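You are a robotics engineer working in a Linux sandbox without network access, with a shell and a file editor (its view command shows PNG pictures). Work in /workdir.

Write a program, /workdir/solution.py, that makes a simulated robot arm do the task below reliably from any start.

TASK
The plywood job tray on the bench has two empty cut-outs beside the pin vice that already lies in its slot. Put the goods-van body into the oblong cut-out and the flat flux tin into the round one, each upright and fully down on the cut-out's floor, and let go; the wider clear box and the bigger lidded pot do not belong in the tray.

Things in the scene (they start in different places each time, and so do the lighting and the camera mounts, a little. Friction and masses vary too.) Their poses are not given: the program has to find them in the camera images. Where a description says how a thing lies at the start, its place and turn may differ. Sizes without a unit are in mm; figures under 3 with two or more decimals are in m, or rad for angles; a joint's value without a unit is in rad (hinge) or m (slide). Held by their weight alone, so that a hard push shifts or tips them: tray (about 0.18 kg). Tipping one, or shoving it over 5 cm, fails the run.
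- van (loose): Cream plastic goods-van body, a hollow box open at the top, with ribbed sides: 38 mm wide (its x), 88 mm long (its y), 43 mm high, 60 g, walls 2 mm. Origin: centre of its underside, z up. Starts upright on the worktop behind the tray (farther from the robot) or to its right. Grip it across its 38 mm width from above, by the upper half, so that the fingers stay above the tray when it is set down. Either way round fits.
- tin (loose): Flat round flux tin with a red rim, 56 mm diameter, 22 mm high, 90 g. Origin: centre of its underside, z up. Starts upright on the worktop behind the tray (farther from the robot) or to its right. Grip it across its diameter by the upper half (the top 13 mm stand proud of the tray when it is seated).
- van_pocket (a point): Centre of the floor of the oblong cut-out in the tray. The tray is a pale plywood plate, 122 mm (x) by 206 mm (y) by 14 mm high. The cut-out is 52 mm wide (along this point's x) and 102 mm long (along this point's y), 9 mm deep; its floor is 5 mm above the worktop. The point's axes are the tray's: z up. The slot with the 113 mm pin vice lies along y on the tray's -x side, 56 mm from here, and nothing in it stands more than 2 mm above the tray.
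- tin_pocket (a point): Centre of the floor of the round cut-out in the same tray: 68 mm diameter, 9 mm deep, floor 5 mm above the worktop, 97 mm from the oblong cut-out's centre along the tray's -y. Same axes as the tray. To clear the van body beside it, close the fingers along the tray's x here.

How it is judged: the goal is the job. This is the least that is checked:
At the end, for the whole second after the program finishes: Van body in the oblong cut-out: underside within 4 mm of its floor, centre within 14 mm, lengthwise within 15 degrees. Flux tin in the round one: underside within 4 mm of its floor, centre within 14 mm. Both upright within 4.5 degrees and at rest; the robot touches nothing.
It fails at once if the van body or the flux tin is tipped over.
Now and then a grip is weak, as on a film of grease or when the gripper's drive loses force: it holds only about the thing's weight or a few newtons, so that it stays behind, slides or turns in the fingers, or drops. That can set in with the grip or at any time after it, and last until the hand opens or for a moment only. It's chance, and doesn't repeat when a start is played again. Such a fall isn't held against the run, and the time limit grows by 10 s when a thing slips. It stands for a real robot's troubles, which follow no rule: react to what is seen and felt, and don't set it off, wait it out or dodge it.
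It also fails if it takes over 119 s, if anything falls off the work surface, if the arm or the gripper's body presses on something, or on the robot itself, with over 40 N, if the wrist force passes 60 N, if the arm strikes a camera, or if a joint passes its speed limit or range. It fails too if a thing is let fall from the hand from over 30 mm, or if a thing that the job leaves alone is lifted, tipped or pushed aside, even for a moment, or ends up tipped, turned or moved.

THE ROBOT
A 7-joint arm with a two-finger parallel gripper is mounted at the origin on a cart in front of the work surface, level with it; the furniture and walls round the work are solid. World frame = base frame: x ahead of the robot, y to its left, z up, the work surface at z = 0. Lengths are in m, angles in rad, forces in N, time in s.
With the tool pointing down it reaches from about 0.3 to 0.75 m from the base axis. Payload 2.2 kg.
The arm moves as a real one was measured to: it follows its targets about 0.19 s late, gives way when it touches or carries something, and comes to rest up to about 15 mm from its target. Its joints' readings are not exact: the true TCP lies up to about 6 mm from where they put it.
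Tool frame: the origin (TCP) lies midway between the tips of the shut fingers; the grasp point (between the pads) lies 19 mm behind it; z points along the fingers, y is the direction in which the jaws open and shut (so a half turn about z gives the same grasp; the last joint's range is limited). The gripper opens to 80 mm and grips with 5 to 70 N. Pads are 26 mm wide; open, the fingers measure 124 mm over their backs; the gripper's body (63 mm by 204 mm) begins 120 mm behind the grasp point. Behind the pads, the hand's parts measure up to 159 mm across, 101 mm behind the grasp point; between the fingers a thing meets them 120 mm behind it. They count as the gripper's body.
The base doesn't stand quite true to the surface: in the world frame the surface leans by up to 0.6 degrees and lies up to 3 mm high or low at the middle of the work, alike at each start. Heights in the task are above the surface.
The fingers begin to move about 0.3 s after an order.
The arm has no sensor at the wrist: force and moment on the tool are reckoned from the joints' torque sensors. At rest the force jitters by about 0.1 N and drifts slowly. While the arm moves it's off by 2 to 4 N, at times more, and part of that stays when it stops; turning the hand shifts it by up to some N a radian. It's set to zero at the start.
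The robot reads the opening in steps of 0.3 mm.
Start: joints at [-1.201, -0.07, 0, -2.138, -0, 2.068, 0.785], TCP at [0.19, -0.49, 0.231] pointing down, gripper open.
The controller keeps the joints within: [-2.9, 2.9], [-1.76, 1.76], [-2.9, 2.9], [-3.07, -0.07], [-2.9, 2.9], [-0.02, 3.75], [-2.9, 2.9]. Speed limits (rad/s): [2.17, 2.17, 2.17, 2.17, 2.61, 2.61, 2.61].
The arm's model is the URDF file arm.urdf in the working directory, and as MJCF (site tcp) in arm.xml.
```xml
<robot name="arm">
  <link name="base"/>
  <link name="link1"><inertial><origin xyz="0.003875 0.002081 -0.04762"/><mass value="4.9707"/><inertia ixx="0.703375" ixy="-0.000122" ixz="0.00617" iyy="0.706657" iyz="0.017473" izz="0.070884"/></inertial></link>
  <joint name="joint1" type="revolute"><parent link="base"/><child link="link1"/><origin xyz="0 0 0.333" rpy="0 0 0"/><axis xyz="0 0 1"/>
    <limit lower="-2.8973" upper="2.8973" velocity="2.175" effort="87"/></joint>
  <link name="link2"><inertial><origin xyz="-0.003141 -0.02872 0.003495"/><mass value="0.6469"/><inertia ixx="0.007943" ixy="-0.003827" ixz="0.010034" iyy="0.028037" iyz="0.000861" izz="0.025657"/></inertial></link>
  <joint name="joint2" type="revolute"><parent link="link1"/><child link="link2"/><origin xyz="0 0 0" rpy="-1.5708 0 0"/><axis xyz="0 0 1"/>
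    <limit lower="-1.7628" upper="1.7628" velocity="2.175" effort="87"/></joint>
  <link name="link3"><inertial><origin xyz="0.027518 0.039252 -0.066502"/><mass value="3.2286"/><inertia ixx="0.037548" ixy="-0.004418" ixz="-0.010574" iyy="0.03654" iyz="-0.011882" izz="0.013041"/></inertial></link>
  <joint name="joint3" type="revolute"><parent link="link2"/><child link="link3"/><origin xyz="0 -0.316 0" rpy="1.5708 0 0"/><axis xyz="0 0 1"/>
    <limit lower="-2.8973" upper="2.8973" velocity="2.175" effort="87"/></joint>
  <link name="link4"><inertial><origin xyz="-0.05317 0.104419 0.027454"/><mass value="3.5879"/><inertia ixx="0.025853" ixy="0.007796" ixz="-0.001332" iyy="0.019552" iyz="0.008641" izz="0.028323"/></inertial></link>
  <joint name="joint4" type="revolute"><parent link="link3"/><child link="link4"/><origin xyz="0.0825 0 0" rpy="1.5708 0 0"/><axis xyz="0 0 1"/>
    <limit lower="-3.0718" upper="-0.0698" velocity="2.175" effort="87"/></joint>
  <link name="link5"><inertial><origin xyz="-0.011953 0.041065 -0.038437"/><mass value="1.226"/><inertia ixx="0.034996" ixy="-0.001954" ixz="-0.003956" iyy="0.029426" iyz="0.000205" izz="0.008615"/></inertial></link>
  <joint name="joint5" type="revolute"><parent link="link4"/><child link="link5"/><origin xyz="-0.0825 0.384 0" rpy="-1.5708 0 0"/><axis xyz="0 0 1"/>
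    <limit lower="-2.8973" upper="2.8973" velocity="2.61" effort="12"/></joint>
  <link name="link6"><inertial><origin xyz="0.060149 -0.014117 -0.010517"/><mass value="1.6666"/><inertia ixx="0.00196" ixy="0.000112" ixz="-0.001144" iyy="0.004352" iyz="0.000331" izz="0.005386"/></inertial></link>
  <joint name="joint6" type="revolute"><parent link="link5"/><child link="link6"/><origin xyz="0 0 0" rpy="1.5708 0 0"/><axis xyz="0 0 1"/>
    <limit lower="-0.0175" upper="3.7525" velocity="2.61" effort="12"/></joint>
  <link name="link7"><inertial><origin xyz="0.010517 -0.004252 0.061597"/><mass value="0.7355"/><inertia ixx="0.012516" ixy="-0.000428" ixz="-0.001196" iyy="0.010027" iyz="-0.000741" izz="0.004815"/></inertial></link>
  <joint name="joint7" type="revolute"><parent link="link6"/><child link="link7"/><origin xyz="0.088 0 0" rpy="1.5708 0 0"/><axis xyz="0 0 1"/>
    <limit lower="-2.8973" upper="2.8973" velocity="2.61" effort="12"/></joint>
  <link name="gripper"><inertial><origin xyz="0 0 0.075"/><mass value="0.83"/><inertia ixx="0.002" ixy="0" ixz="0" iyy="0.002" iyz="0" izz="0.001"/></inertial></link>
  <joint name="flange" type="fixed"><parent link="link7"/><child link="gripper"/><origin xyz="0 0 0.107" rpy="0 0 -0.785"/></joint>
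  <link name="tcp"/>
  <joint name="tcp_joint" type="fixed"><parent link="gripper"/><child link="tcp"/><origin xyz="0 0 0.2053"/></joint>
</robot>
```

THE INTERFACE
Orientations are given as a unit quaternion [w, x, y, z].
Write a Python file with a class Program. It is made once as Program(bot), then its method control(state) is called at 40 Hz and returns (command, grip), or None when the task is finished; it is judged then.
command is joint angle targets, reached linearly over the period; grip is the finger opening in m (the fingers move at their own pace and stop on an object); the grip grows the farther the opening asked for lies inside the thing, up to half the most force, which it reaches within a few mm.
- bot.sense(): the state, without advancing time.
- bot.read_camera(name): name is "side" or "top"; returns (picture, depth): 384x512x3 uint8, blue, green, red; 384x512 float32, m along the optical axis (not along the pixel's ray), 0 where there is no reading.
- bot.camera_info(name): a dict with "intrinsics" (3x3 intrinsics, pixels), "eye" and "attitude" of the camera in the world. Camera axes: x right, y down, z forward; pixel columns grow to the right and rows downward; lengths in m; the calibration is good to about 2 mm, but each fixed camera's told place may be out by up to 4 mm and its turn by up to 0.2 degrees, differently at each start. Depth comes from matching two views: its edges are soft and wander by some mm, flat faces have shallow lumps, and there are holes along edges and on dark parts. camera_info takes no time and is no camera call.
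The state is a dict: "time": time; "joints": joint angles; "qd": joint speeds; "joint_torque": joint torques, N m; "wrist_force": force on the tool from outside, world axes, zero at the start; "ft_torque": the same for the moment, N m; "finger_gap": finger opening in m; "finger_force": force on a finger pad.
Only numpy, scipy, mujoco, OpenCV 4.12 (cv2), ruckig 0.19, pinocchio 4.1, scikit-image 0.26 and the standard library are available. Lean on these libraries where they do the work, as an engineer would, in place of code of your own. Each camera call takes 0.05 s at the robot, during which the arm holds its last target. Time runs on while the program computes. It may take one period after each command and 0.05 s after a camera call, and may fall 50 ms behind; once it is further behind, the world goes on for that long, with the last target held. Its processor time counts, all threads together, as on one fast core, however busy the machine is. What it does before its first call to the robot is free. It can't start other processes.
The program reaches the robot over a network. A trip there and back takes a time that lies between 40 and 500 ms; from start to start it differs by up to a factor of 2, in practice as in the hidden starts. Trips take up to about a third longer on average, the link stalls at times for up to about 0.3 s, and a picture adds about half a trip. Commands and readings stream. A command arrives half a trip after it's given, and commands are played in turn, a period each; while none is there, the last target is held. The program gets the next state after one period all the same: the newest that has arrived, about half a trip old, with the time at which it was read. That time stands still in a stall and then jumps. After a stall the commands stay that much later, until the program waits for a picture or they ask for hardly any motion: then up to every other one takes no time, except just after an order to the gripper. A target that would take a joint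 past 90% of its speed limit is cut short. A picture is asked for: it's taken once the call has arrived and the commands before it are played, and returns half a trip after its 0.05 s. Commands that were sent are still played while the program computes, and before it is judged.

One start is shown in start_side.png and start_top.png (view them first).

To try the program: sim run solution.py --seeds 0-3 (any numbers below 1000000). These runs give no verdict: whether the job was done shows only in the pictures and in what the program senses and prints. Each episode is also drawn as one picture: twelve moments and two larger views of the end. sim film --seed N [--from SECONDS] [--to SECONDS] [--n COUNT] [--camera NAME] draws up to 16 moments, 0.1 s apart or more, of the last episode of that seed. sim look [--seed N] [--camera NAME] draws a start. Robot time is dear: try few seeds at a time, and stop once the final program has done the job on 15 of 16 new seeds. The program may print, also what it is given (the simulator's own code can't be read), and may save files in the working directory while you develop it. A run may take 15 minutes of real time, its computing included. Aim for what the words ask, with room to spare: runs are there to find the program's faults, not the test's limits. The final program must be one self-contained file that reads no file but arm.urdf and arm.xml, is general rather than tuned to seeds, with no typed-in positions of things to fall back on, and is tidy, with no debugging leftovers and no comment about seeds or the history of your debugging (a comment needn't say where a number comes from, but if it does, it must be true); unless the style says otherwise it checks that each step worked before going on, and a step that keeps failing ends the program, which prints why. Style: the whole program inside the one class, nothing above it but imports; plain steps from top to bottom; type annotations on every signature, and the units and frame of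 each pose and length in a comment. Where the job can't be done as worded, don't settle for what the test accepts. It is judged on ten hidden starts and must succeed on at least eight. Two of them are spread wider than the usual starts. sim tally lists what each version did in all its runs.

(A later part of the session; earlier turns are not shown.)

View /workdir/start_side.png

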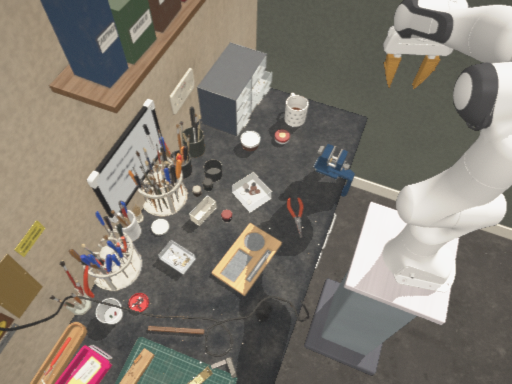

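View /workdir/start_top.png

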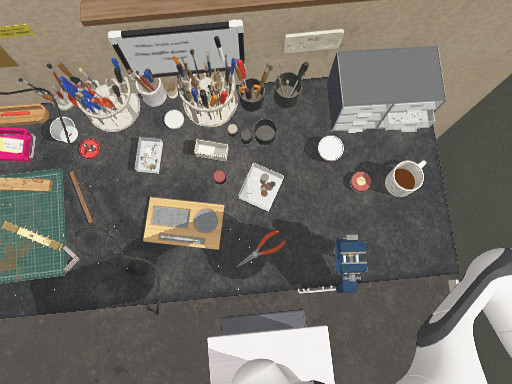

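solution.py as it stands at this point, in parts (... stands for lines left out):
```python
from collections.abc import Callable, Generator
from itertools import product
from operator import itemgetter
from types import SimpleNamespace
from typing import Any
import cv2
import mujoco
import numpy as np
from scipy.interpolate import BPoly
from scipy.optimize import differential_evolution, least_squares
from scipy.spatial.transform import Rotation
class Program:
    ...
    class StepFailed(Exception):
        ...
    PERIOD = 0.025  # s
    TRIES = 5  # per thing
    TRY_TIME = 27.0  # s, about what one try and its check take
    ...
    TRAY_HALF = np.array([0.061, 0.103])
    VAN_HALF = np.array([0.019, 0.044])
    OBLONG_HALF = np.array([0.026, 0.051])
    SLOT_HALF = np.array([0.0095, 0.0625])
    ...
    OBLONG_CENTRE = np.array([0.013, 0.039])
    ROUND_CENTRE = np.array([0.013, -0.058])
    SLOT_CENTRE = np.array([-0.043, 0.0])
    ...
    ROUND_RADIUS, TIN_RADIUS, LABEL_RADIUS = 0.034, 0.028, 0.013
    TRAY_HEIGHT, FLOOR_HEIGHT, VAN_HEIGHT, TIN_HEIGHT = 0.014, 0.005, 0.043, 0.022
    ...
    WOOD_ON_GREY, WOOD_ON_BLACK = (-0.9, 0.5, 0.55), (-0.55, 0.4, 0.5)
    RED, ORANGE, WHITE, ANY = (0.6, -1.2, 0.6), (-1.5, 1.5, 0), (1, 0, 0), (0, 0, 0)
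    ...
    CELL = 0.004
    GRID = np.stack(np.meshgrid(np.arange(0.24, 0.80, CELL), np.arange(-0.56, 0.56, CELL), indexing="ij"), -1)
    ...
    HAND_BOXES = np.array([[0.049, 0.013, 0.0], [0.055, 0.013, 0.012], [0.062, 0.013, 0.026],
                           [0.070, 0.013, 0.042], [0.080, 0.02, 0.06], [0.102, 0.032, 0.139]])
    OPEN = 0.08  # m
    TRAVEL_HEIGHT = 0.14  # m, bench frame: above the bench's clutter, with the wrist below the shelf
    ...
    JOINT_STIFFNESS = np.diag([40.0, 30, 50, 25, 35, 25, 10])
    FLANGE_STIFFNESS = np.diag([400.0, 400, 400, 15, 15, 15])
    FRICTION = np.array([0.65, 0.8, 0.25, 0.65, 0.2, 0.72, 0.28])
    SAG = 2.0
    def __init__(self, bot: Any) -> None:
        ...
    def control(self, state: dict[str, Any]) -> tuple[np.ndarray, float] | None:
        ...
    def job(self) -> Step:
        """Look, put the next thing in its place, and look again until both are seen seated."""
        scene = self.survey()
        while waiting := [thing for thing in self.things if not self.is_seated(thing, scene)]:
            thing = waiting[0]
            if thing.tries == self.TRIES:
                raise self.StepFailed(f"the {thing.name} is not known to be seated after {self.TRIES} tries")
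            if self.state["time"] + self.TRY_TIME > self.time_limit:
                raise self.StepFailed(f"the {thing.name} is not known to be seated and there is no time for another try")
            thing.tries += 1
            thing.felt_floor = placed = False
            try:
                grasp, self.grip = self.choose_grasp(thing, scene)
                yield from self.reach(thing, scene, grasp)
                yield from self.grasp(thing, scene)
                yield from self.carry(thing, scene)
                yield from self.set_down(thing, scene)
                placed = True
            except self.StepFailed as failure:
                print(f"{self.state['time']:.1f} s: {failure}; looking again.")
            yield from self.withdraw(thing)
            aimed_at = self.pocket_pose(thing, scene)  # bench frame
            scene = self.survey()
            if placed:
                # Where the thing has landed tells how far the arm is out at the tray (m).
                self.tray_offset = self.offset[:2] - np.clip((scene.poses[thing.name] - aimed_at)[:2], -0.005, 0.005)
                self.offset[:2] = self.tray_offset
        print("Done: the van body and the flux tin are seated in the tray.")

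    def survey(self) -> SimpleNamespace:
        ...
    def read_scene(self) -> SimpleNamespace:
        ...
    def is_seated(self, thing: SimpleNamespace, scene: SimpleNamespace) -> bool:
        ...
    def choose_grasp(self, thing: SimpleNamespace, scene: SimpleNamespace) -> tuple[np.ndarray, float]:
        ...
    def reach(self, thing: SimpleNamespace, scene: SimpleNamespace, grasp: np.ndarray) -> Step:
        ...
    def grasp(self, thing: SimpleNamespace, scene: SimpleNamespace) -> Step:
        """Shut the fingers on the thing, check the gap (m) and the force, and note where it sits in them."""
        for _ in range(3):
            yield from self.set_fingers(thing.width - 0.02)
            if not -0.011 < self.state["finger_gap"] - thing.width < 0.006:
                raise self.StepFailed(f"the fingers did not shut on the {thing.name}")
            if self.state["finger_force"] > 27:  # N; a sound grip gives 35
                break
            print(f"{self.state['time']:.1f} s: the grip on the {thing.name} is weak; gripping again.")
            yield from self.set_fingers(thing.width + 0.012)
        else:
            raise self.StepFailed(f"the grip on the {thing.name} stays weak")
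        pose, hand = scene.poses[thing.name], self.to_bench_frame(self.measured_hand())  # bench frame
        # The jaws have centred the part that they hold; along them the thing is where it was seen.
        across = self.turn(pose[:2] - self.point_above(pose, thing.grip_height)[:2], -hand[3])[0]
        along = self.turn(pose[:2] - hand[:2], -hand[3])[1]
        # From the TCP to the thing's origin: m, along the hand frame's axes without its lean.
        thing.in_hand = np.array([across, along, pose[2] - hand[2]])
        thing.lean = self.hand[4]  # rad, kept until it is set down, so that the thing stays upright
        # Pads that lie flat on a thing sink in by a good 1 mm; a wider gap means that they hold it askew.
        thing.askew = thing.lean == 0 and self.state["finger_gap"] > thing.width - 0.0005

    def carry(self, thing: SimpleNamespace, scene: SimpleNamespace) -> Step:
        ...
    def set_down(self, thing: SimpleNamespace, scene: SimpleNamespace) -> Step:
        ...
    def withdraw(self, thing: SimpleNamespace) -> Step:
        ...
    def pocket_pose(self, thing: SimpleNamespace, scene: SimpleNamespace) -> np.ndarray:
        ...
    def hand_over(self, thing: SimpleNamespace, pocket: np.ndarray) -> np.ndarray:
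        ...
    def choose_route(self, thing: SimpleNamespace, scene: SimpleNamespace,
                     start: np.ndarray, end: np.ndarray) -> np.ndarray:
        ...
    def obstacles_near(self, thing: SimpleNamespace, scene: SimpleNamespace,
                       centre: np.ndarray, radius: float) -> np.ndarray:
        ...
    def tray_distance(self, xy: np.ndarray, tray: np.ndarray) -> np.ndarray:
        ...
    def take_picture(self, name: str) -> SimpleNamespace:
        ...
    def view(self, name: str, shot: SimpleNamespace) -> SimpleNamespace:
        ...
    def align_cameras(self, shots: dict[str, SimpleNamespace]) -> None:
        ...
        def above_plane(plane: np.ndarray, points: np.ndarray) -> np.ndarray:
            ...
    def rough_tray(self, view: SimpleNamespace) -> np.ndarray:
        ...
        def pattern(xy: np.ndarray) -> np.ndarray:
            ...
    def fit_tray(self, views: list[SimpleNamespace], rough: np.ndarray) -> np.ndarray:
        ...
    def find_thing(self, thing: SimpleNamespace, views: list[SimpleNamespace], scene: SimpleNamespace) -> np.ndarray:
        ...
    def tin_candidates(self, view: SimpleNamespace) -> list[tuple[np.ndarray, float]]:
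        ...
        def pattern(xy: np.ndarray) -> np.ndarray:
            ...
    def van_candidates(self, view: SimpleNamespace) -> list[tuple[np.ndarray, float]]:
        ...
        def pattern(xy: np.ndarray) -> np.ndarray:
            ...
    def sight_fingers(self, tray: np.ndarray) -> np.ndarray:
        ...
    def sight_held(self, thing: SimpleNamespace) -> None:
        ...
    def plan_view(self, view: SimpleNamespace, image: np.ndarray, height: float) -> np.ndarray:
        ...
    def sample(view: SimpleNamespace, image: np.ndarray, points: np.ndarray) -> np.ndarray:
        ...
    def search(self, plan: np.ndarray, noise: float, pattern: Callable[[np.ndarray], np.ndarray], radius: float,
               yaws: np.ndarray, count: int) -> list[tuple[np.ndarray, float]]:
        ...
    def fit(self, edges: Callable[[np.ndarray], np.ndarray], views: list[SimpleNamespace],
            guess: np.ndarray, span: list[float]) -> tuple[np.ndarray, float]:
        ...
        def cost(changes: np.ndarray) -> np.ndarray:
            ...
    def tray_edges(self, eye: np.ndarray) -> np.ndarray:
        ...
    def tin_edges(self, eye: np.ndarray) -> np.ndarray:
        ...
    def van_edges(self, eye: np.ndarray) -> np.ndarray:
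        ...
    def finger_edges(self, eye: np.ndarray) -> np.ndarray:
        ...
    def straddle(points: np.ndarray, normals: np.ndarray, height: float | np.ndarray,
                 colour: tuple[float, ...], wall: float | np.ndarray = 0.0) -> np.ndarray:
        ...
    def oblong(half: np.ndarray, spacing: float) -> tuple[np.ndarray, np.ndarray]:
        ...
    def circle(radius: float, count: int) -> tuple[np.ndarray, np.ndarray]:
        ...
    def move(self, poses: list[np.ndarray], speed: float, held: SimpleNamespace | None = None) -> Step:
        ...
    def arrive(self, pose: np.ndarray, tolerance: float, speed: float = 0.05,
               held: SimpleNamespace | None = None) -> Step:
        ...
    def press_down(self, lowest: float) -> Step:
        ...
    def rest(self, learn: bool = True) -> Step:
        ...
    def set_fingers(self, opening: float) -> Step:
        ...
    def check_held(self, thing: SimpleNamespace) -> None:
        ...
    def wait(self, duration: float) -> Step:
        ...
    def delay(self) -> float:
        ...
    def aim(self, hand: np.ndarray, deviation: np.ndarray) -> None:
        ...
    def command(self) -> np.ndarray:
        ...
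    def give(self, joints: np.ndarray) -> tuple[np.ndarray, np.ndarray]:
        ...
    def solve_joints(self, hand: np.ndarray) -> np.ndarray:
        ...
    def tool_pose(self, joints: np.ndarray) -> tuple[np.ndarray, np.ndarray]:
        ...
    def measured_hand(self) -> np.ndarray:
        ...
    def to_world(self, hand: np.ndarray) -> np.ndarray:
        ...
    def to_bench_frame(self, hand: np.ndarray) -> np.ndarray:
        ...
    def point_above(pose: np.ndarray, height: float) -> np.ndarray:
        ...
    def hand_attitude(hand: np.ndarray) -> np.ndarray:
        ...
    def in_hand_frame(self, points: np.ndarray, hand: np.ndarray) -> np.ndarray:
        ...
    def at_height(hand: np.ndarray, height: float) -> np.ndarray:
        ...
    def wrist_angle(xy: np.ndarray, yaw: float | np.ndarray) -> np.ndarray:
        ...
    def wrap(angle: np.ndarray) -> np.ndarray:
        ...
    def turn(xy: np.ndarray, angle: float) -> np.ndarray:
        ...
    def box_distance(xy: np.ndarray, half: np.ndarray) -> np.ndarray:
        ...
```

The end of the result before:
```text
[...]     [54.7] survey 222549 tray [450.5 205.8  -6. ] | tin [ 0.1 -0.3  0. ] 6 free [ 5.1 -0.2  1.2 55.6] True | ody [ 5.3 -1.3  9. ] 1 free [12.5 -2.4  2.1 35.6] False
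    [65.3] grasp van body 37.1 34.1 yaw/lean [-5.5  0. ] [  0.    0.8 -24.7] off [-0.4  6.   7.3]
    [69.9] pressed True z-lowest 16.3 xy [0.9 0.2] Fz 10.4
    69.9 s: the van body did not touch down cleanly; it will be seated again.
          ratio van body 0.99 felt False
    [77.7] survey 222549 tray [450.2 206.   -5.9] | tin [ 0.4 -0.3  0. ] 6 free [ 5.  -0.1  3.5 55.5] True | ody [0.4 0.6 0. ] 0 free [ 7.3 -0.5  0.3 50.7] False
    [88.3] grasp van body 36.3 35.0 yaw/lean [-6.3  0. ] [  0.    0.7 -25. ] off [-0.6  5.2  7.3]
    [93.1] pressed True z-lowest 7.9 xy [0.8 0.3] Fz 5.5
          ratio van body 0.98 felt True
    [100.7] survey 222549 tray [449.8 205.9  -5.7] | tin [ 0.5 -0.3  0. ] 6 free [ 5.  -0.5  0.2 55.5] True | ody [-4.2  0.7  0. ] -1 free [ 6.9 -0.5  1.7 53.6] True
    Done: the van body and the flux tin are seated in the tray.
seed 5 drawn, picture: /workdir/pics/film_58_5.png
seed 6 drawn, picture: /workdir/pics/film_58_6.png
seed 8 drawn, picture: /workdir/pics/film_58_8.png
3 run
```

```bash
cd /workdir; python - <<'E'
s=open('solution.py').read()
def rep(a,b):
    global s
    assert a in s,a
    s=s.replace(a,b)
rep("""                # Where the thing has landed tells how far the arm is out at the tray (m).
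                self.tray_offset = self.offset[:2] - np.clip((scene.poses[thing.name] - aimed_at)[:2], -0.005, 0.005)
""","""                # Where the thing has landed tells how far the arm is out at the tray, less so after a bad landing.
                most = 0.005 if thing.felt_floor else 0.002  # m
                self.tray_offset = self.offset[:2] - np.clip((scene.poses[thing.name] - aimed_at)[:2], -most, most)
""")
rep("sink in by a good 1 mm; a wider gap","sink in by 1.4 mm or more; a wider gap")
rep("thing.width - 0.0005","thing.width - 0.0011")
rep("is not known to be seated and there is no time for another try","is not known to be seated and time has run short")
open('solution.py','w').write(s)
E
awk 'length>120' solution.py; sim run solution.py --seeds 2000-2003;  sim run solution.py --seeds 2004-2007
```

```text
seed 2000: ran (55.82 s, 3.61 s of it while the program computed)
  peaks (forces smoothed over 0.04 s; joint_speed as a share of its limit): {'wrist_N': 8.25, 'joint_speed': 0.62}
  printed:
    Done: the van body and the flux tin are seated in the tray.
seed 2001: ran (61.91 s, 3.65 s of it while the program computed)
  peaks (forces smoothed over 0.04 s; joint_speed as a share of its limit): {'wrist_N': 9.07, 'joint_speed': 0.62}
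  printed:
    Done: the van body and the flux tin are seated in the tray.
seed 2002: ran (60.95 s, 3.67 s of it while the program computed)
  peaks (forces smoothed over 0.04 s; joint_speed as a share of its limit): {'wrist_N': 6.67, 'joint_speed': 0.61}
  printed:
    Done: the van body and the flux tin are seated in the tray.
seed 2003: ran (56.17 s, 3.62 s of it while the program computed)
  peaks (forces smoothed over 0.04 s; joint_speed as a share of its limit): {'wrist_N': 8.06, 'joint_speed': 0.62}
  printed:
    Done: the van body and the flux tin are seated in the tray.
seed 2000 drawn, picture: /workdir/pics/film_62_2000.png
seed 2001 drawn, picture: /workdir/pics/film_62_2001.png
seed 2002 drawn, picture: /workdir/pics/film_62_2002.png
seed 2003 drawn, picture: /workdir/pics/film_62_2003.png
4 run
seed 2004: ran (59.08 s, 3.47 s of it while the program computed)
  peaks (forces smoothed over 0.04 s; joint_speed as a share of its limit): {'wrist_N': 8.33, 'joint_speed': 0.62}
  printed:
    Done: the van body and the flux tin are seated in the tray.
seed 2005: ran (75.81 s, 4.61 s of it while the program computed)
  peaks (forces smoothed over 0.04 s; joint_speed as a share of its limit): {'wrist_N': 16.02, 'joint_speed': 0.61}
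  printed:
    17.5 s: the flux tin slipped out of the fingers; looking again.
    Done: the van body and the flux tin are seated in the tray.
seed 2006: ran (58.77 s, 3.39 s of it while the program computed)
  peaks (forces smoothed over 0.04 s; joint_speed as a share of its limit): {'wrist_N': 7.41, 'joint_speed': 0.62}
  printed:
    14.8 s: the grip on the flux tin is weak; gripping again.
    41.4 s: the grip on the van body is weak; gripping again.
    Done: the van body and the flux tin are seated in the tray.
seed 2007: ran (60.07 s, 3.51 s of it while the program computed)
  peaks (forces smoothed over 0.04 s; joint_speed as a share of its limit): {'wrist_N': 8.62, 'joint_speed': 0.62}
  printed:
    Done: the van body and the flux tin are seated in the tray.
seed 2004 drawn, picture: /workdir/pics/film_66_2004.png
seed 2005 drawn, picture: /workdir/pics/film_66_2005.png
seed 2006 drawn, picture: /workdir/pics/film_66_2006.png
seed 2007 drawn, picture: /workdir/pics/film_66_2007.png
4 run
```

```bash
cd /workdir; sim run solution.py --seeds 2008-2011 | grep -v drawn;  sim run solution.py --seeds 2012-2015 | grep -v drawn
cat > dev/ends.py <<'E'
import cv2,glob,sys,numpy as np
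o=[]
for s in range(int(sys.argv[1]),int(sys.argv[2])):
    im=cv2.imread(sorted(glob.glob(f'/workdir/pics/film_*_{s}.png'))[-1]); t=[]
    for part in (im[675:,:600],im[675:,600:]):
        h=cv2.cvtColor(part,cv2.COLOR_BGR2HSV); m=((h[...,0]>8)&(h[...,0]<28)&(h[...,1]>95)&(h[...,2]>95)).astype('f4'); m[:170]=0; m[:,:150]=0; m[:,400:]=0; m[330:]=0
        m=cv2.GaussianBlur(m,(0,0),22); y,x=np.unravel_index(m.argmax(),m.shape)
        t.append(cv2.resize(part[y-55:y+55,x-55:x+55],None,fx=4,fy=4,interpolation=cv2.INTER_CUBIC))
    c=np.hstack(t); cv2.putText(c,str(s),(5,20),0,0.7,(0,255,255),2); o.append(c)
cv2.imwrite(sys.argv[3],np.vstack([np.hstack(o[i:i+2]) for i in range(0,len(o),2)]))
E
python dev/ends.py 2000 2008 /tmp/a.png; python dev/ends.py 2008 2016 /tmp/b.png
```

View /tmp/a.png

View /tmp/b.png

```text
seed 2008: ran (82.2 s, 4.56 s of it while the program computed)
  peaks (forces smoothed over 0.04 s; joint_speed as a share of its limit): {'wrist_N': 9.52, 'joint_speed': 0.62}
  printed:
    48.1 s: the van body did not touch down cleanly; it will be seated again.
    Done: the van body and the flux tin are seated in the tray.
seed 2009: ran (96.54 s, 5.03 s of it while the program computed)
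  peaks (forces smoothed over 0.04 s; joint_speed as a share of its limit): {'wrist_N': 7.36, 'joint_speed': 0.65}
  printed:
    41.2 s: the grip on the van body is weak; gripping again.
    43.8 s: the grip on the van body is weak; gripping again.
    85.5 s: the van body did not touch down cleanly; it will be seated again.
    Stopped: the van body is not known to be seated and time has run short.
seed 2010: ran (61.68 s, 3.59 s of it while the program computed)
  peaks (forces smoothed over 0.04 s; joint_speed as a share of its limit): {'wrist_N': 9.0, 'joint_speed': 0.62}
  printed:
    Done: the van body and the flux tin are seated in the tray.
seed 2011: ran (58.56 s, 3.6 s of it while the program computed)
  peaks (forces smoothed over 0.04 s; joint_speed as a share of its limit): {'wrist_N': 10.22, 'joint_speed': 0.62}
  printed:
    40.8 s: the grip on the van body is weak; gripping again.
    Done: the van body and the flux tin are seated in the tray.
4 run
seed 2012: ran (57.87 s, 3.71 s of it while the program computed)
  peaks (forces smoothed over 0.04 s; joint_speed as a share of its limit): {'wrist_N': 8.84, 'joint_speed': 0.62}
  printed:
    Done: the van body and the flux tin are seated in the tray.
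seed 2013: ran (66.1 s, 3.8 s of it while the program computed)
  peaks (forces smoothed over 0.04 s; joint_speed as a share of its limit): {'wrist_N': 10.39, 'joint_speed': 0.65}
  printed:
    Done: the van body and the flux tin are seated in the tray.
seed 2014: ran (61.98 s, 3.81 s of it while the program computed)
  peaks (forces smoothed over 0.04 s; joint_speed as a share of its limit): {'wrist_N': 11.65, 'joint_speed': 0.66}
  printed:
    Done: the van body and the flux tin are seated in the tray.
seed 2015: ran (60.78 s, 3.63 s of it while the program computed)
  peaks (forces smoothed over 0.04 s; joint_speed as a share of its limit): {'wrist_N': 7.57, 'joint_speed': 0.62}
  printed:
    41.2 s: the grip on the van body is weak; gripping again.
    Done: the van body and the flux tin are seated in the tray.
4 run
```

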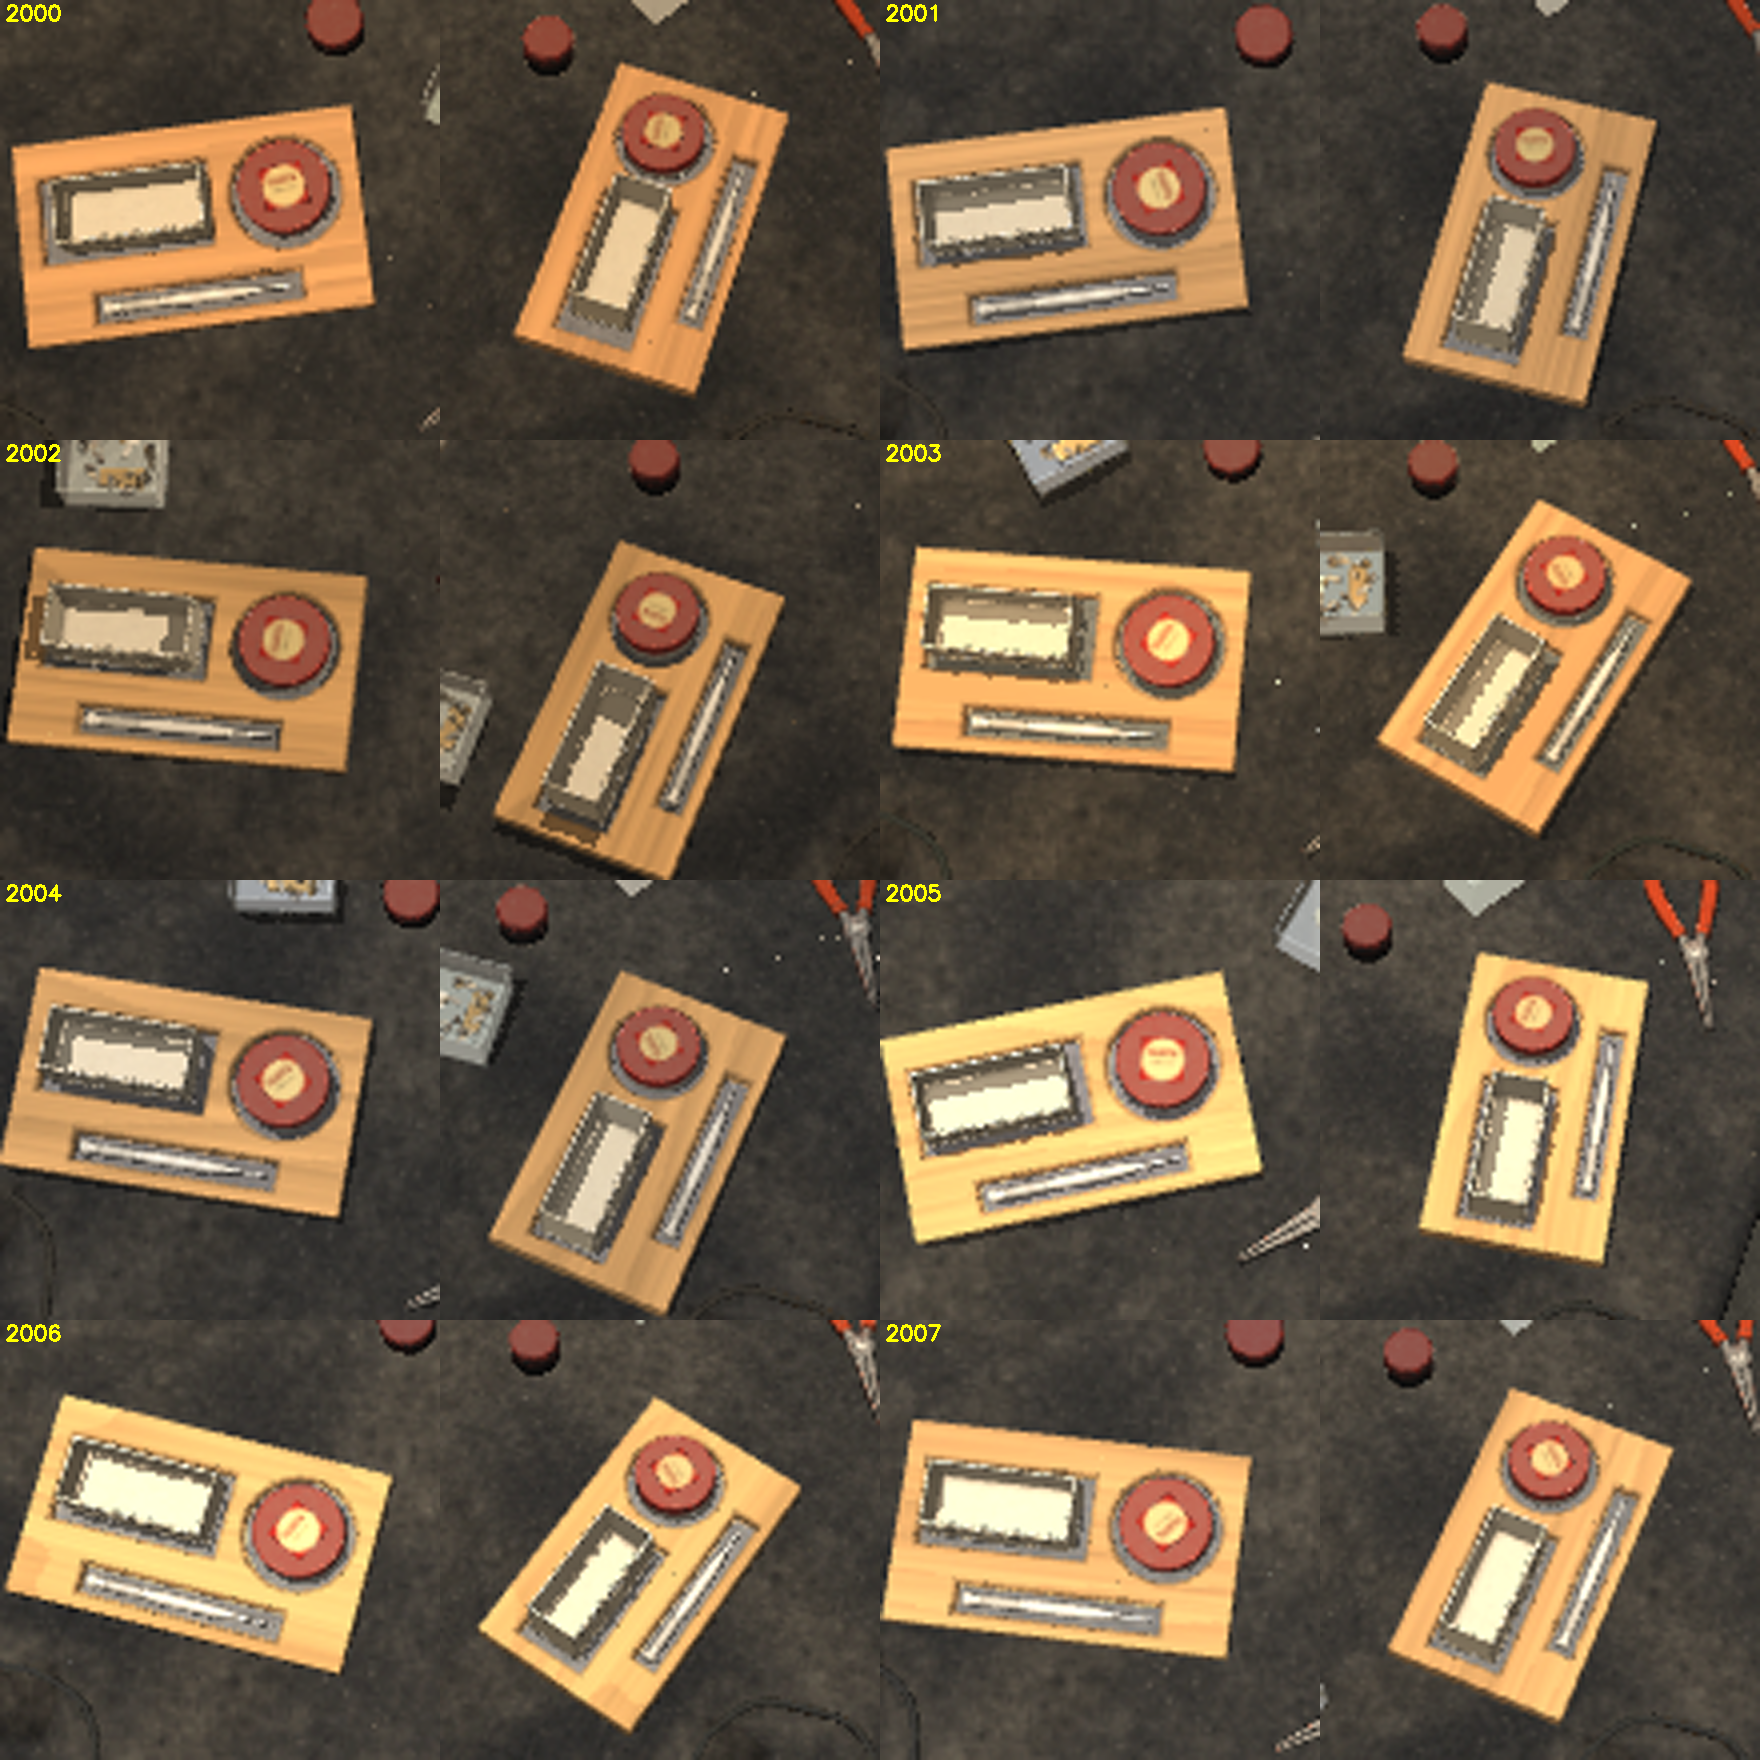

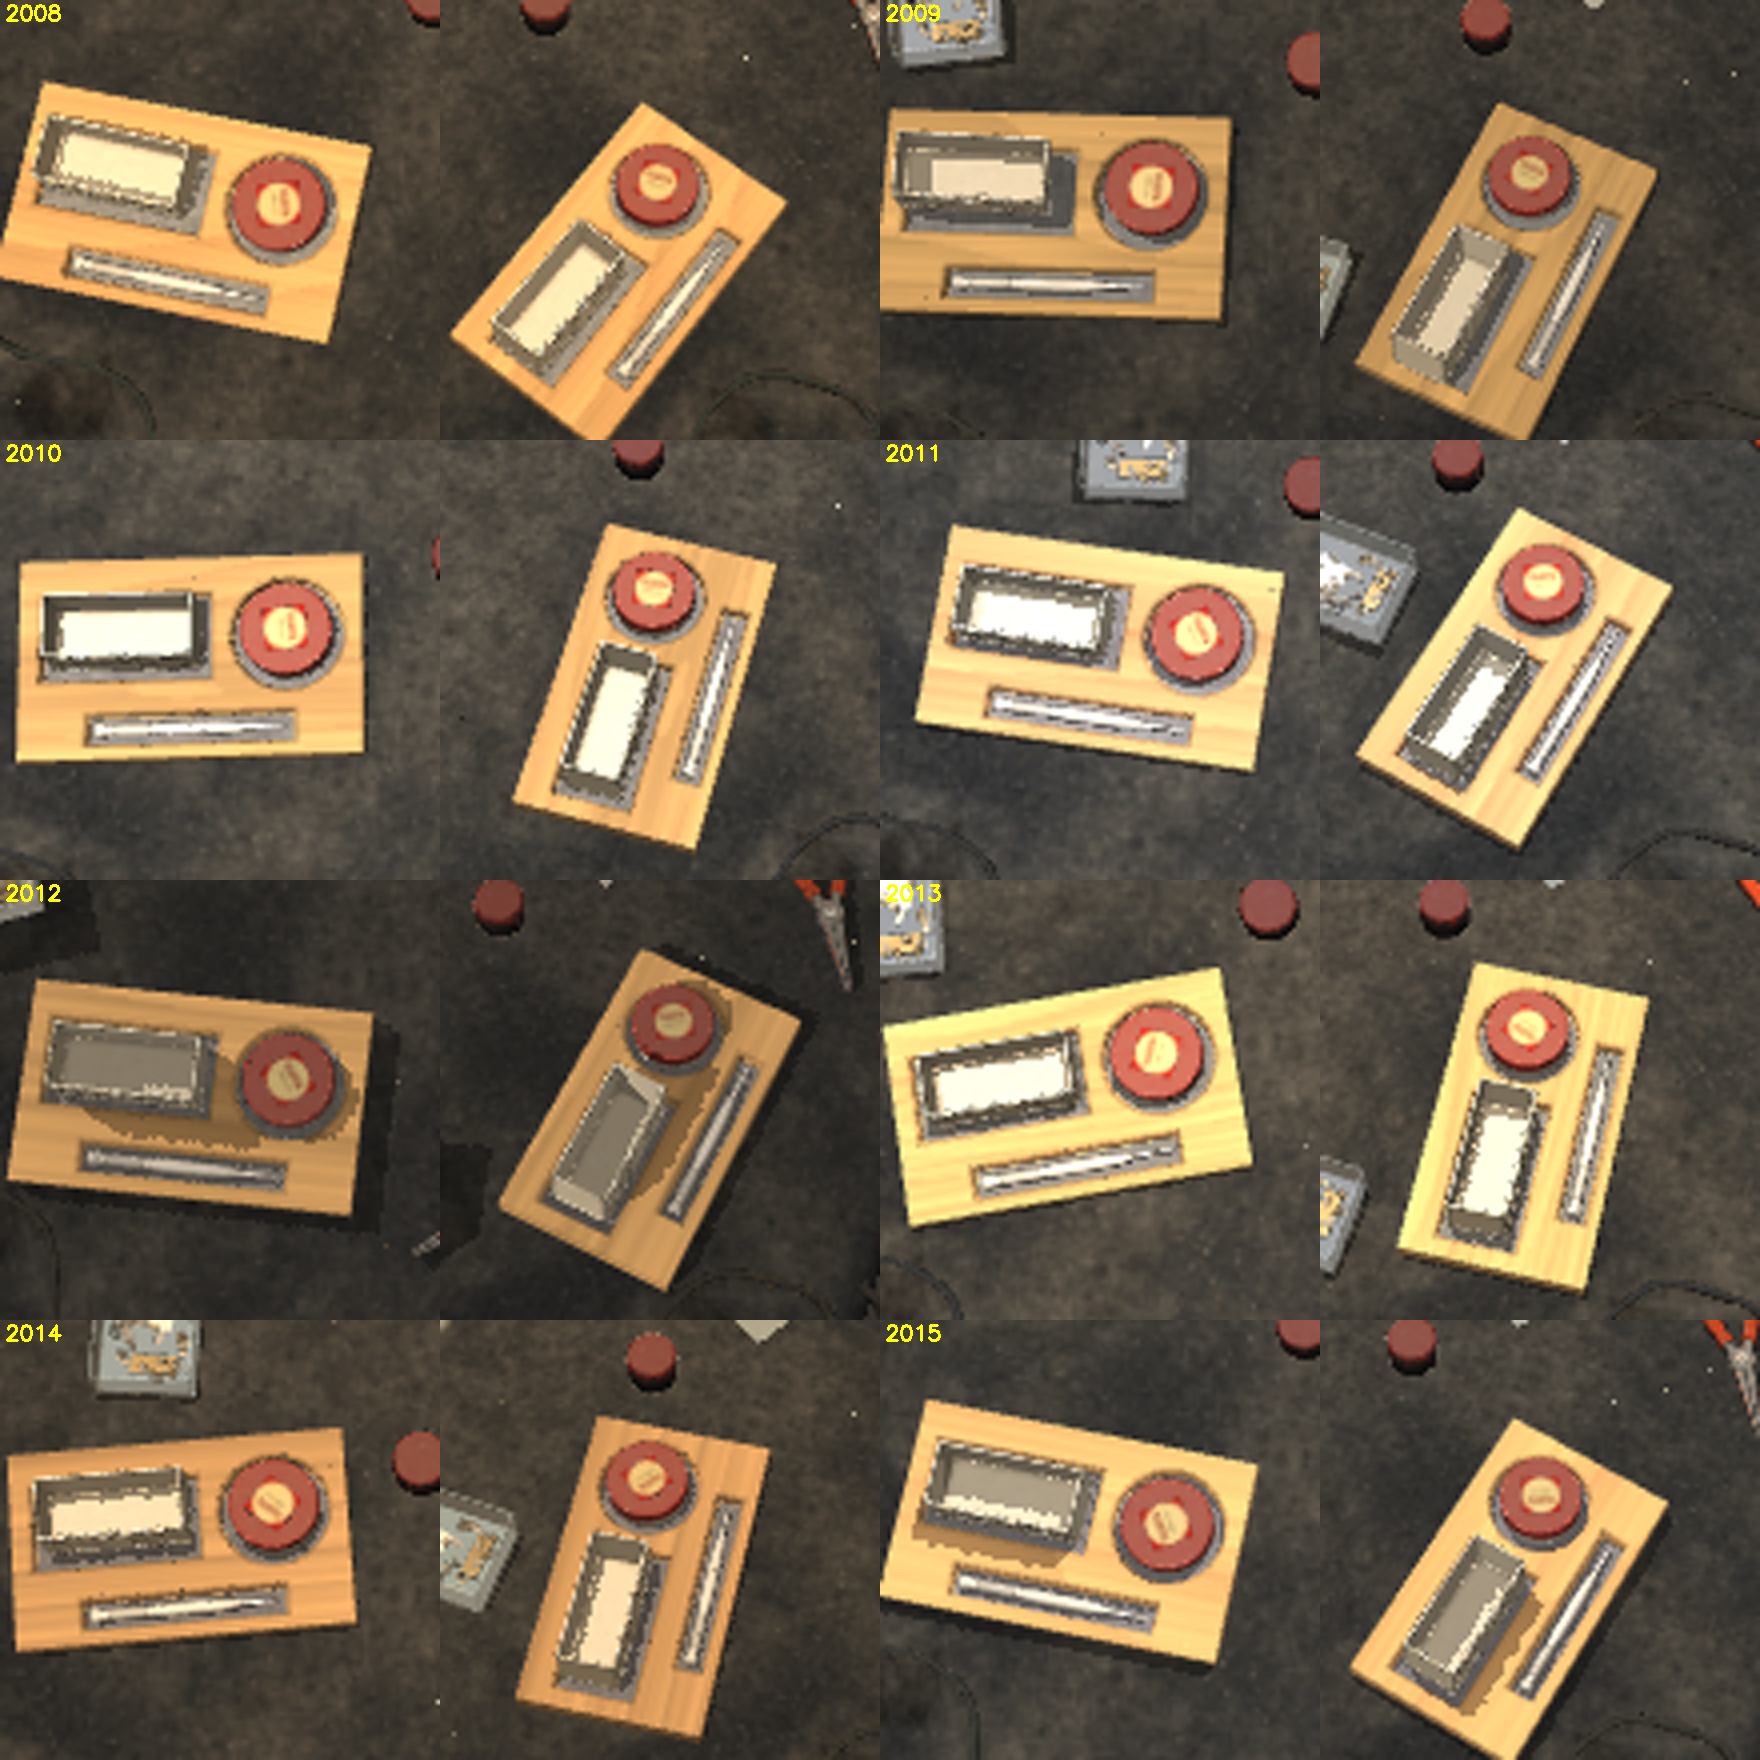

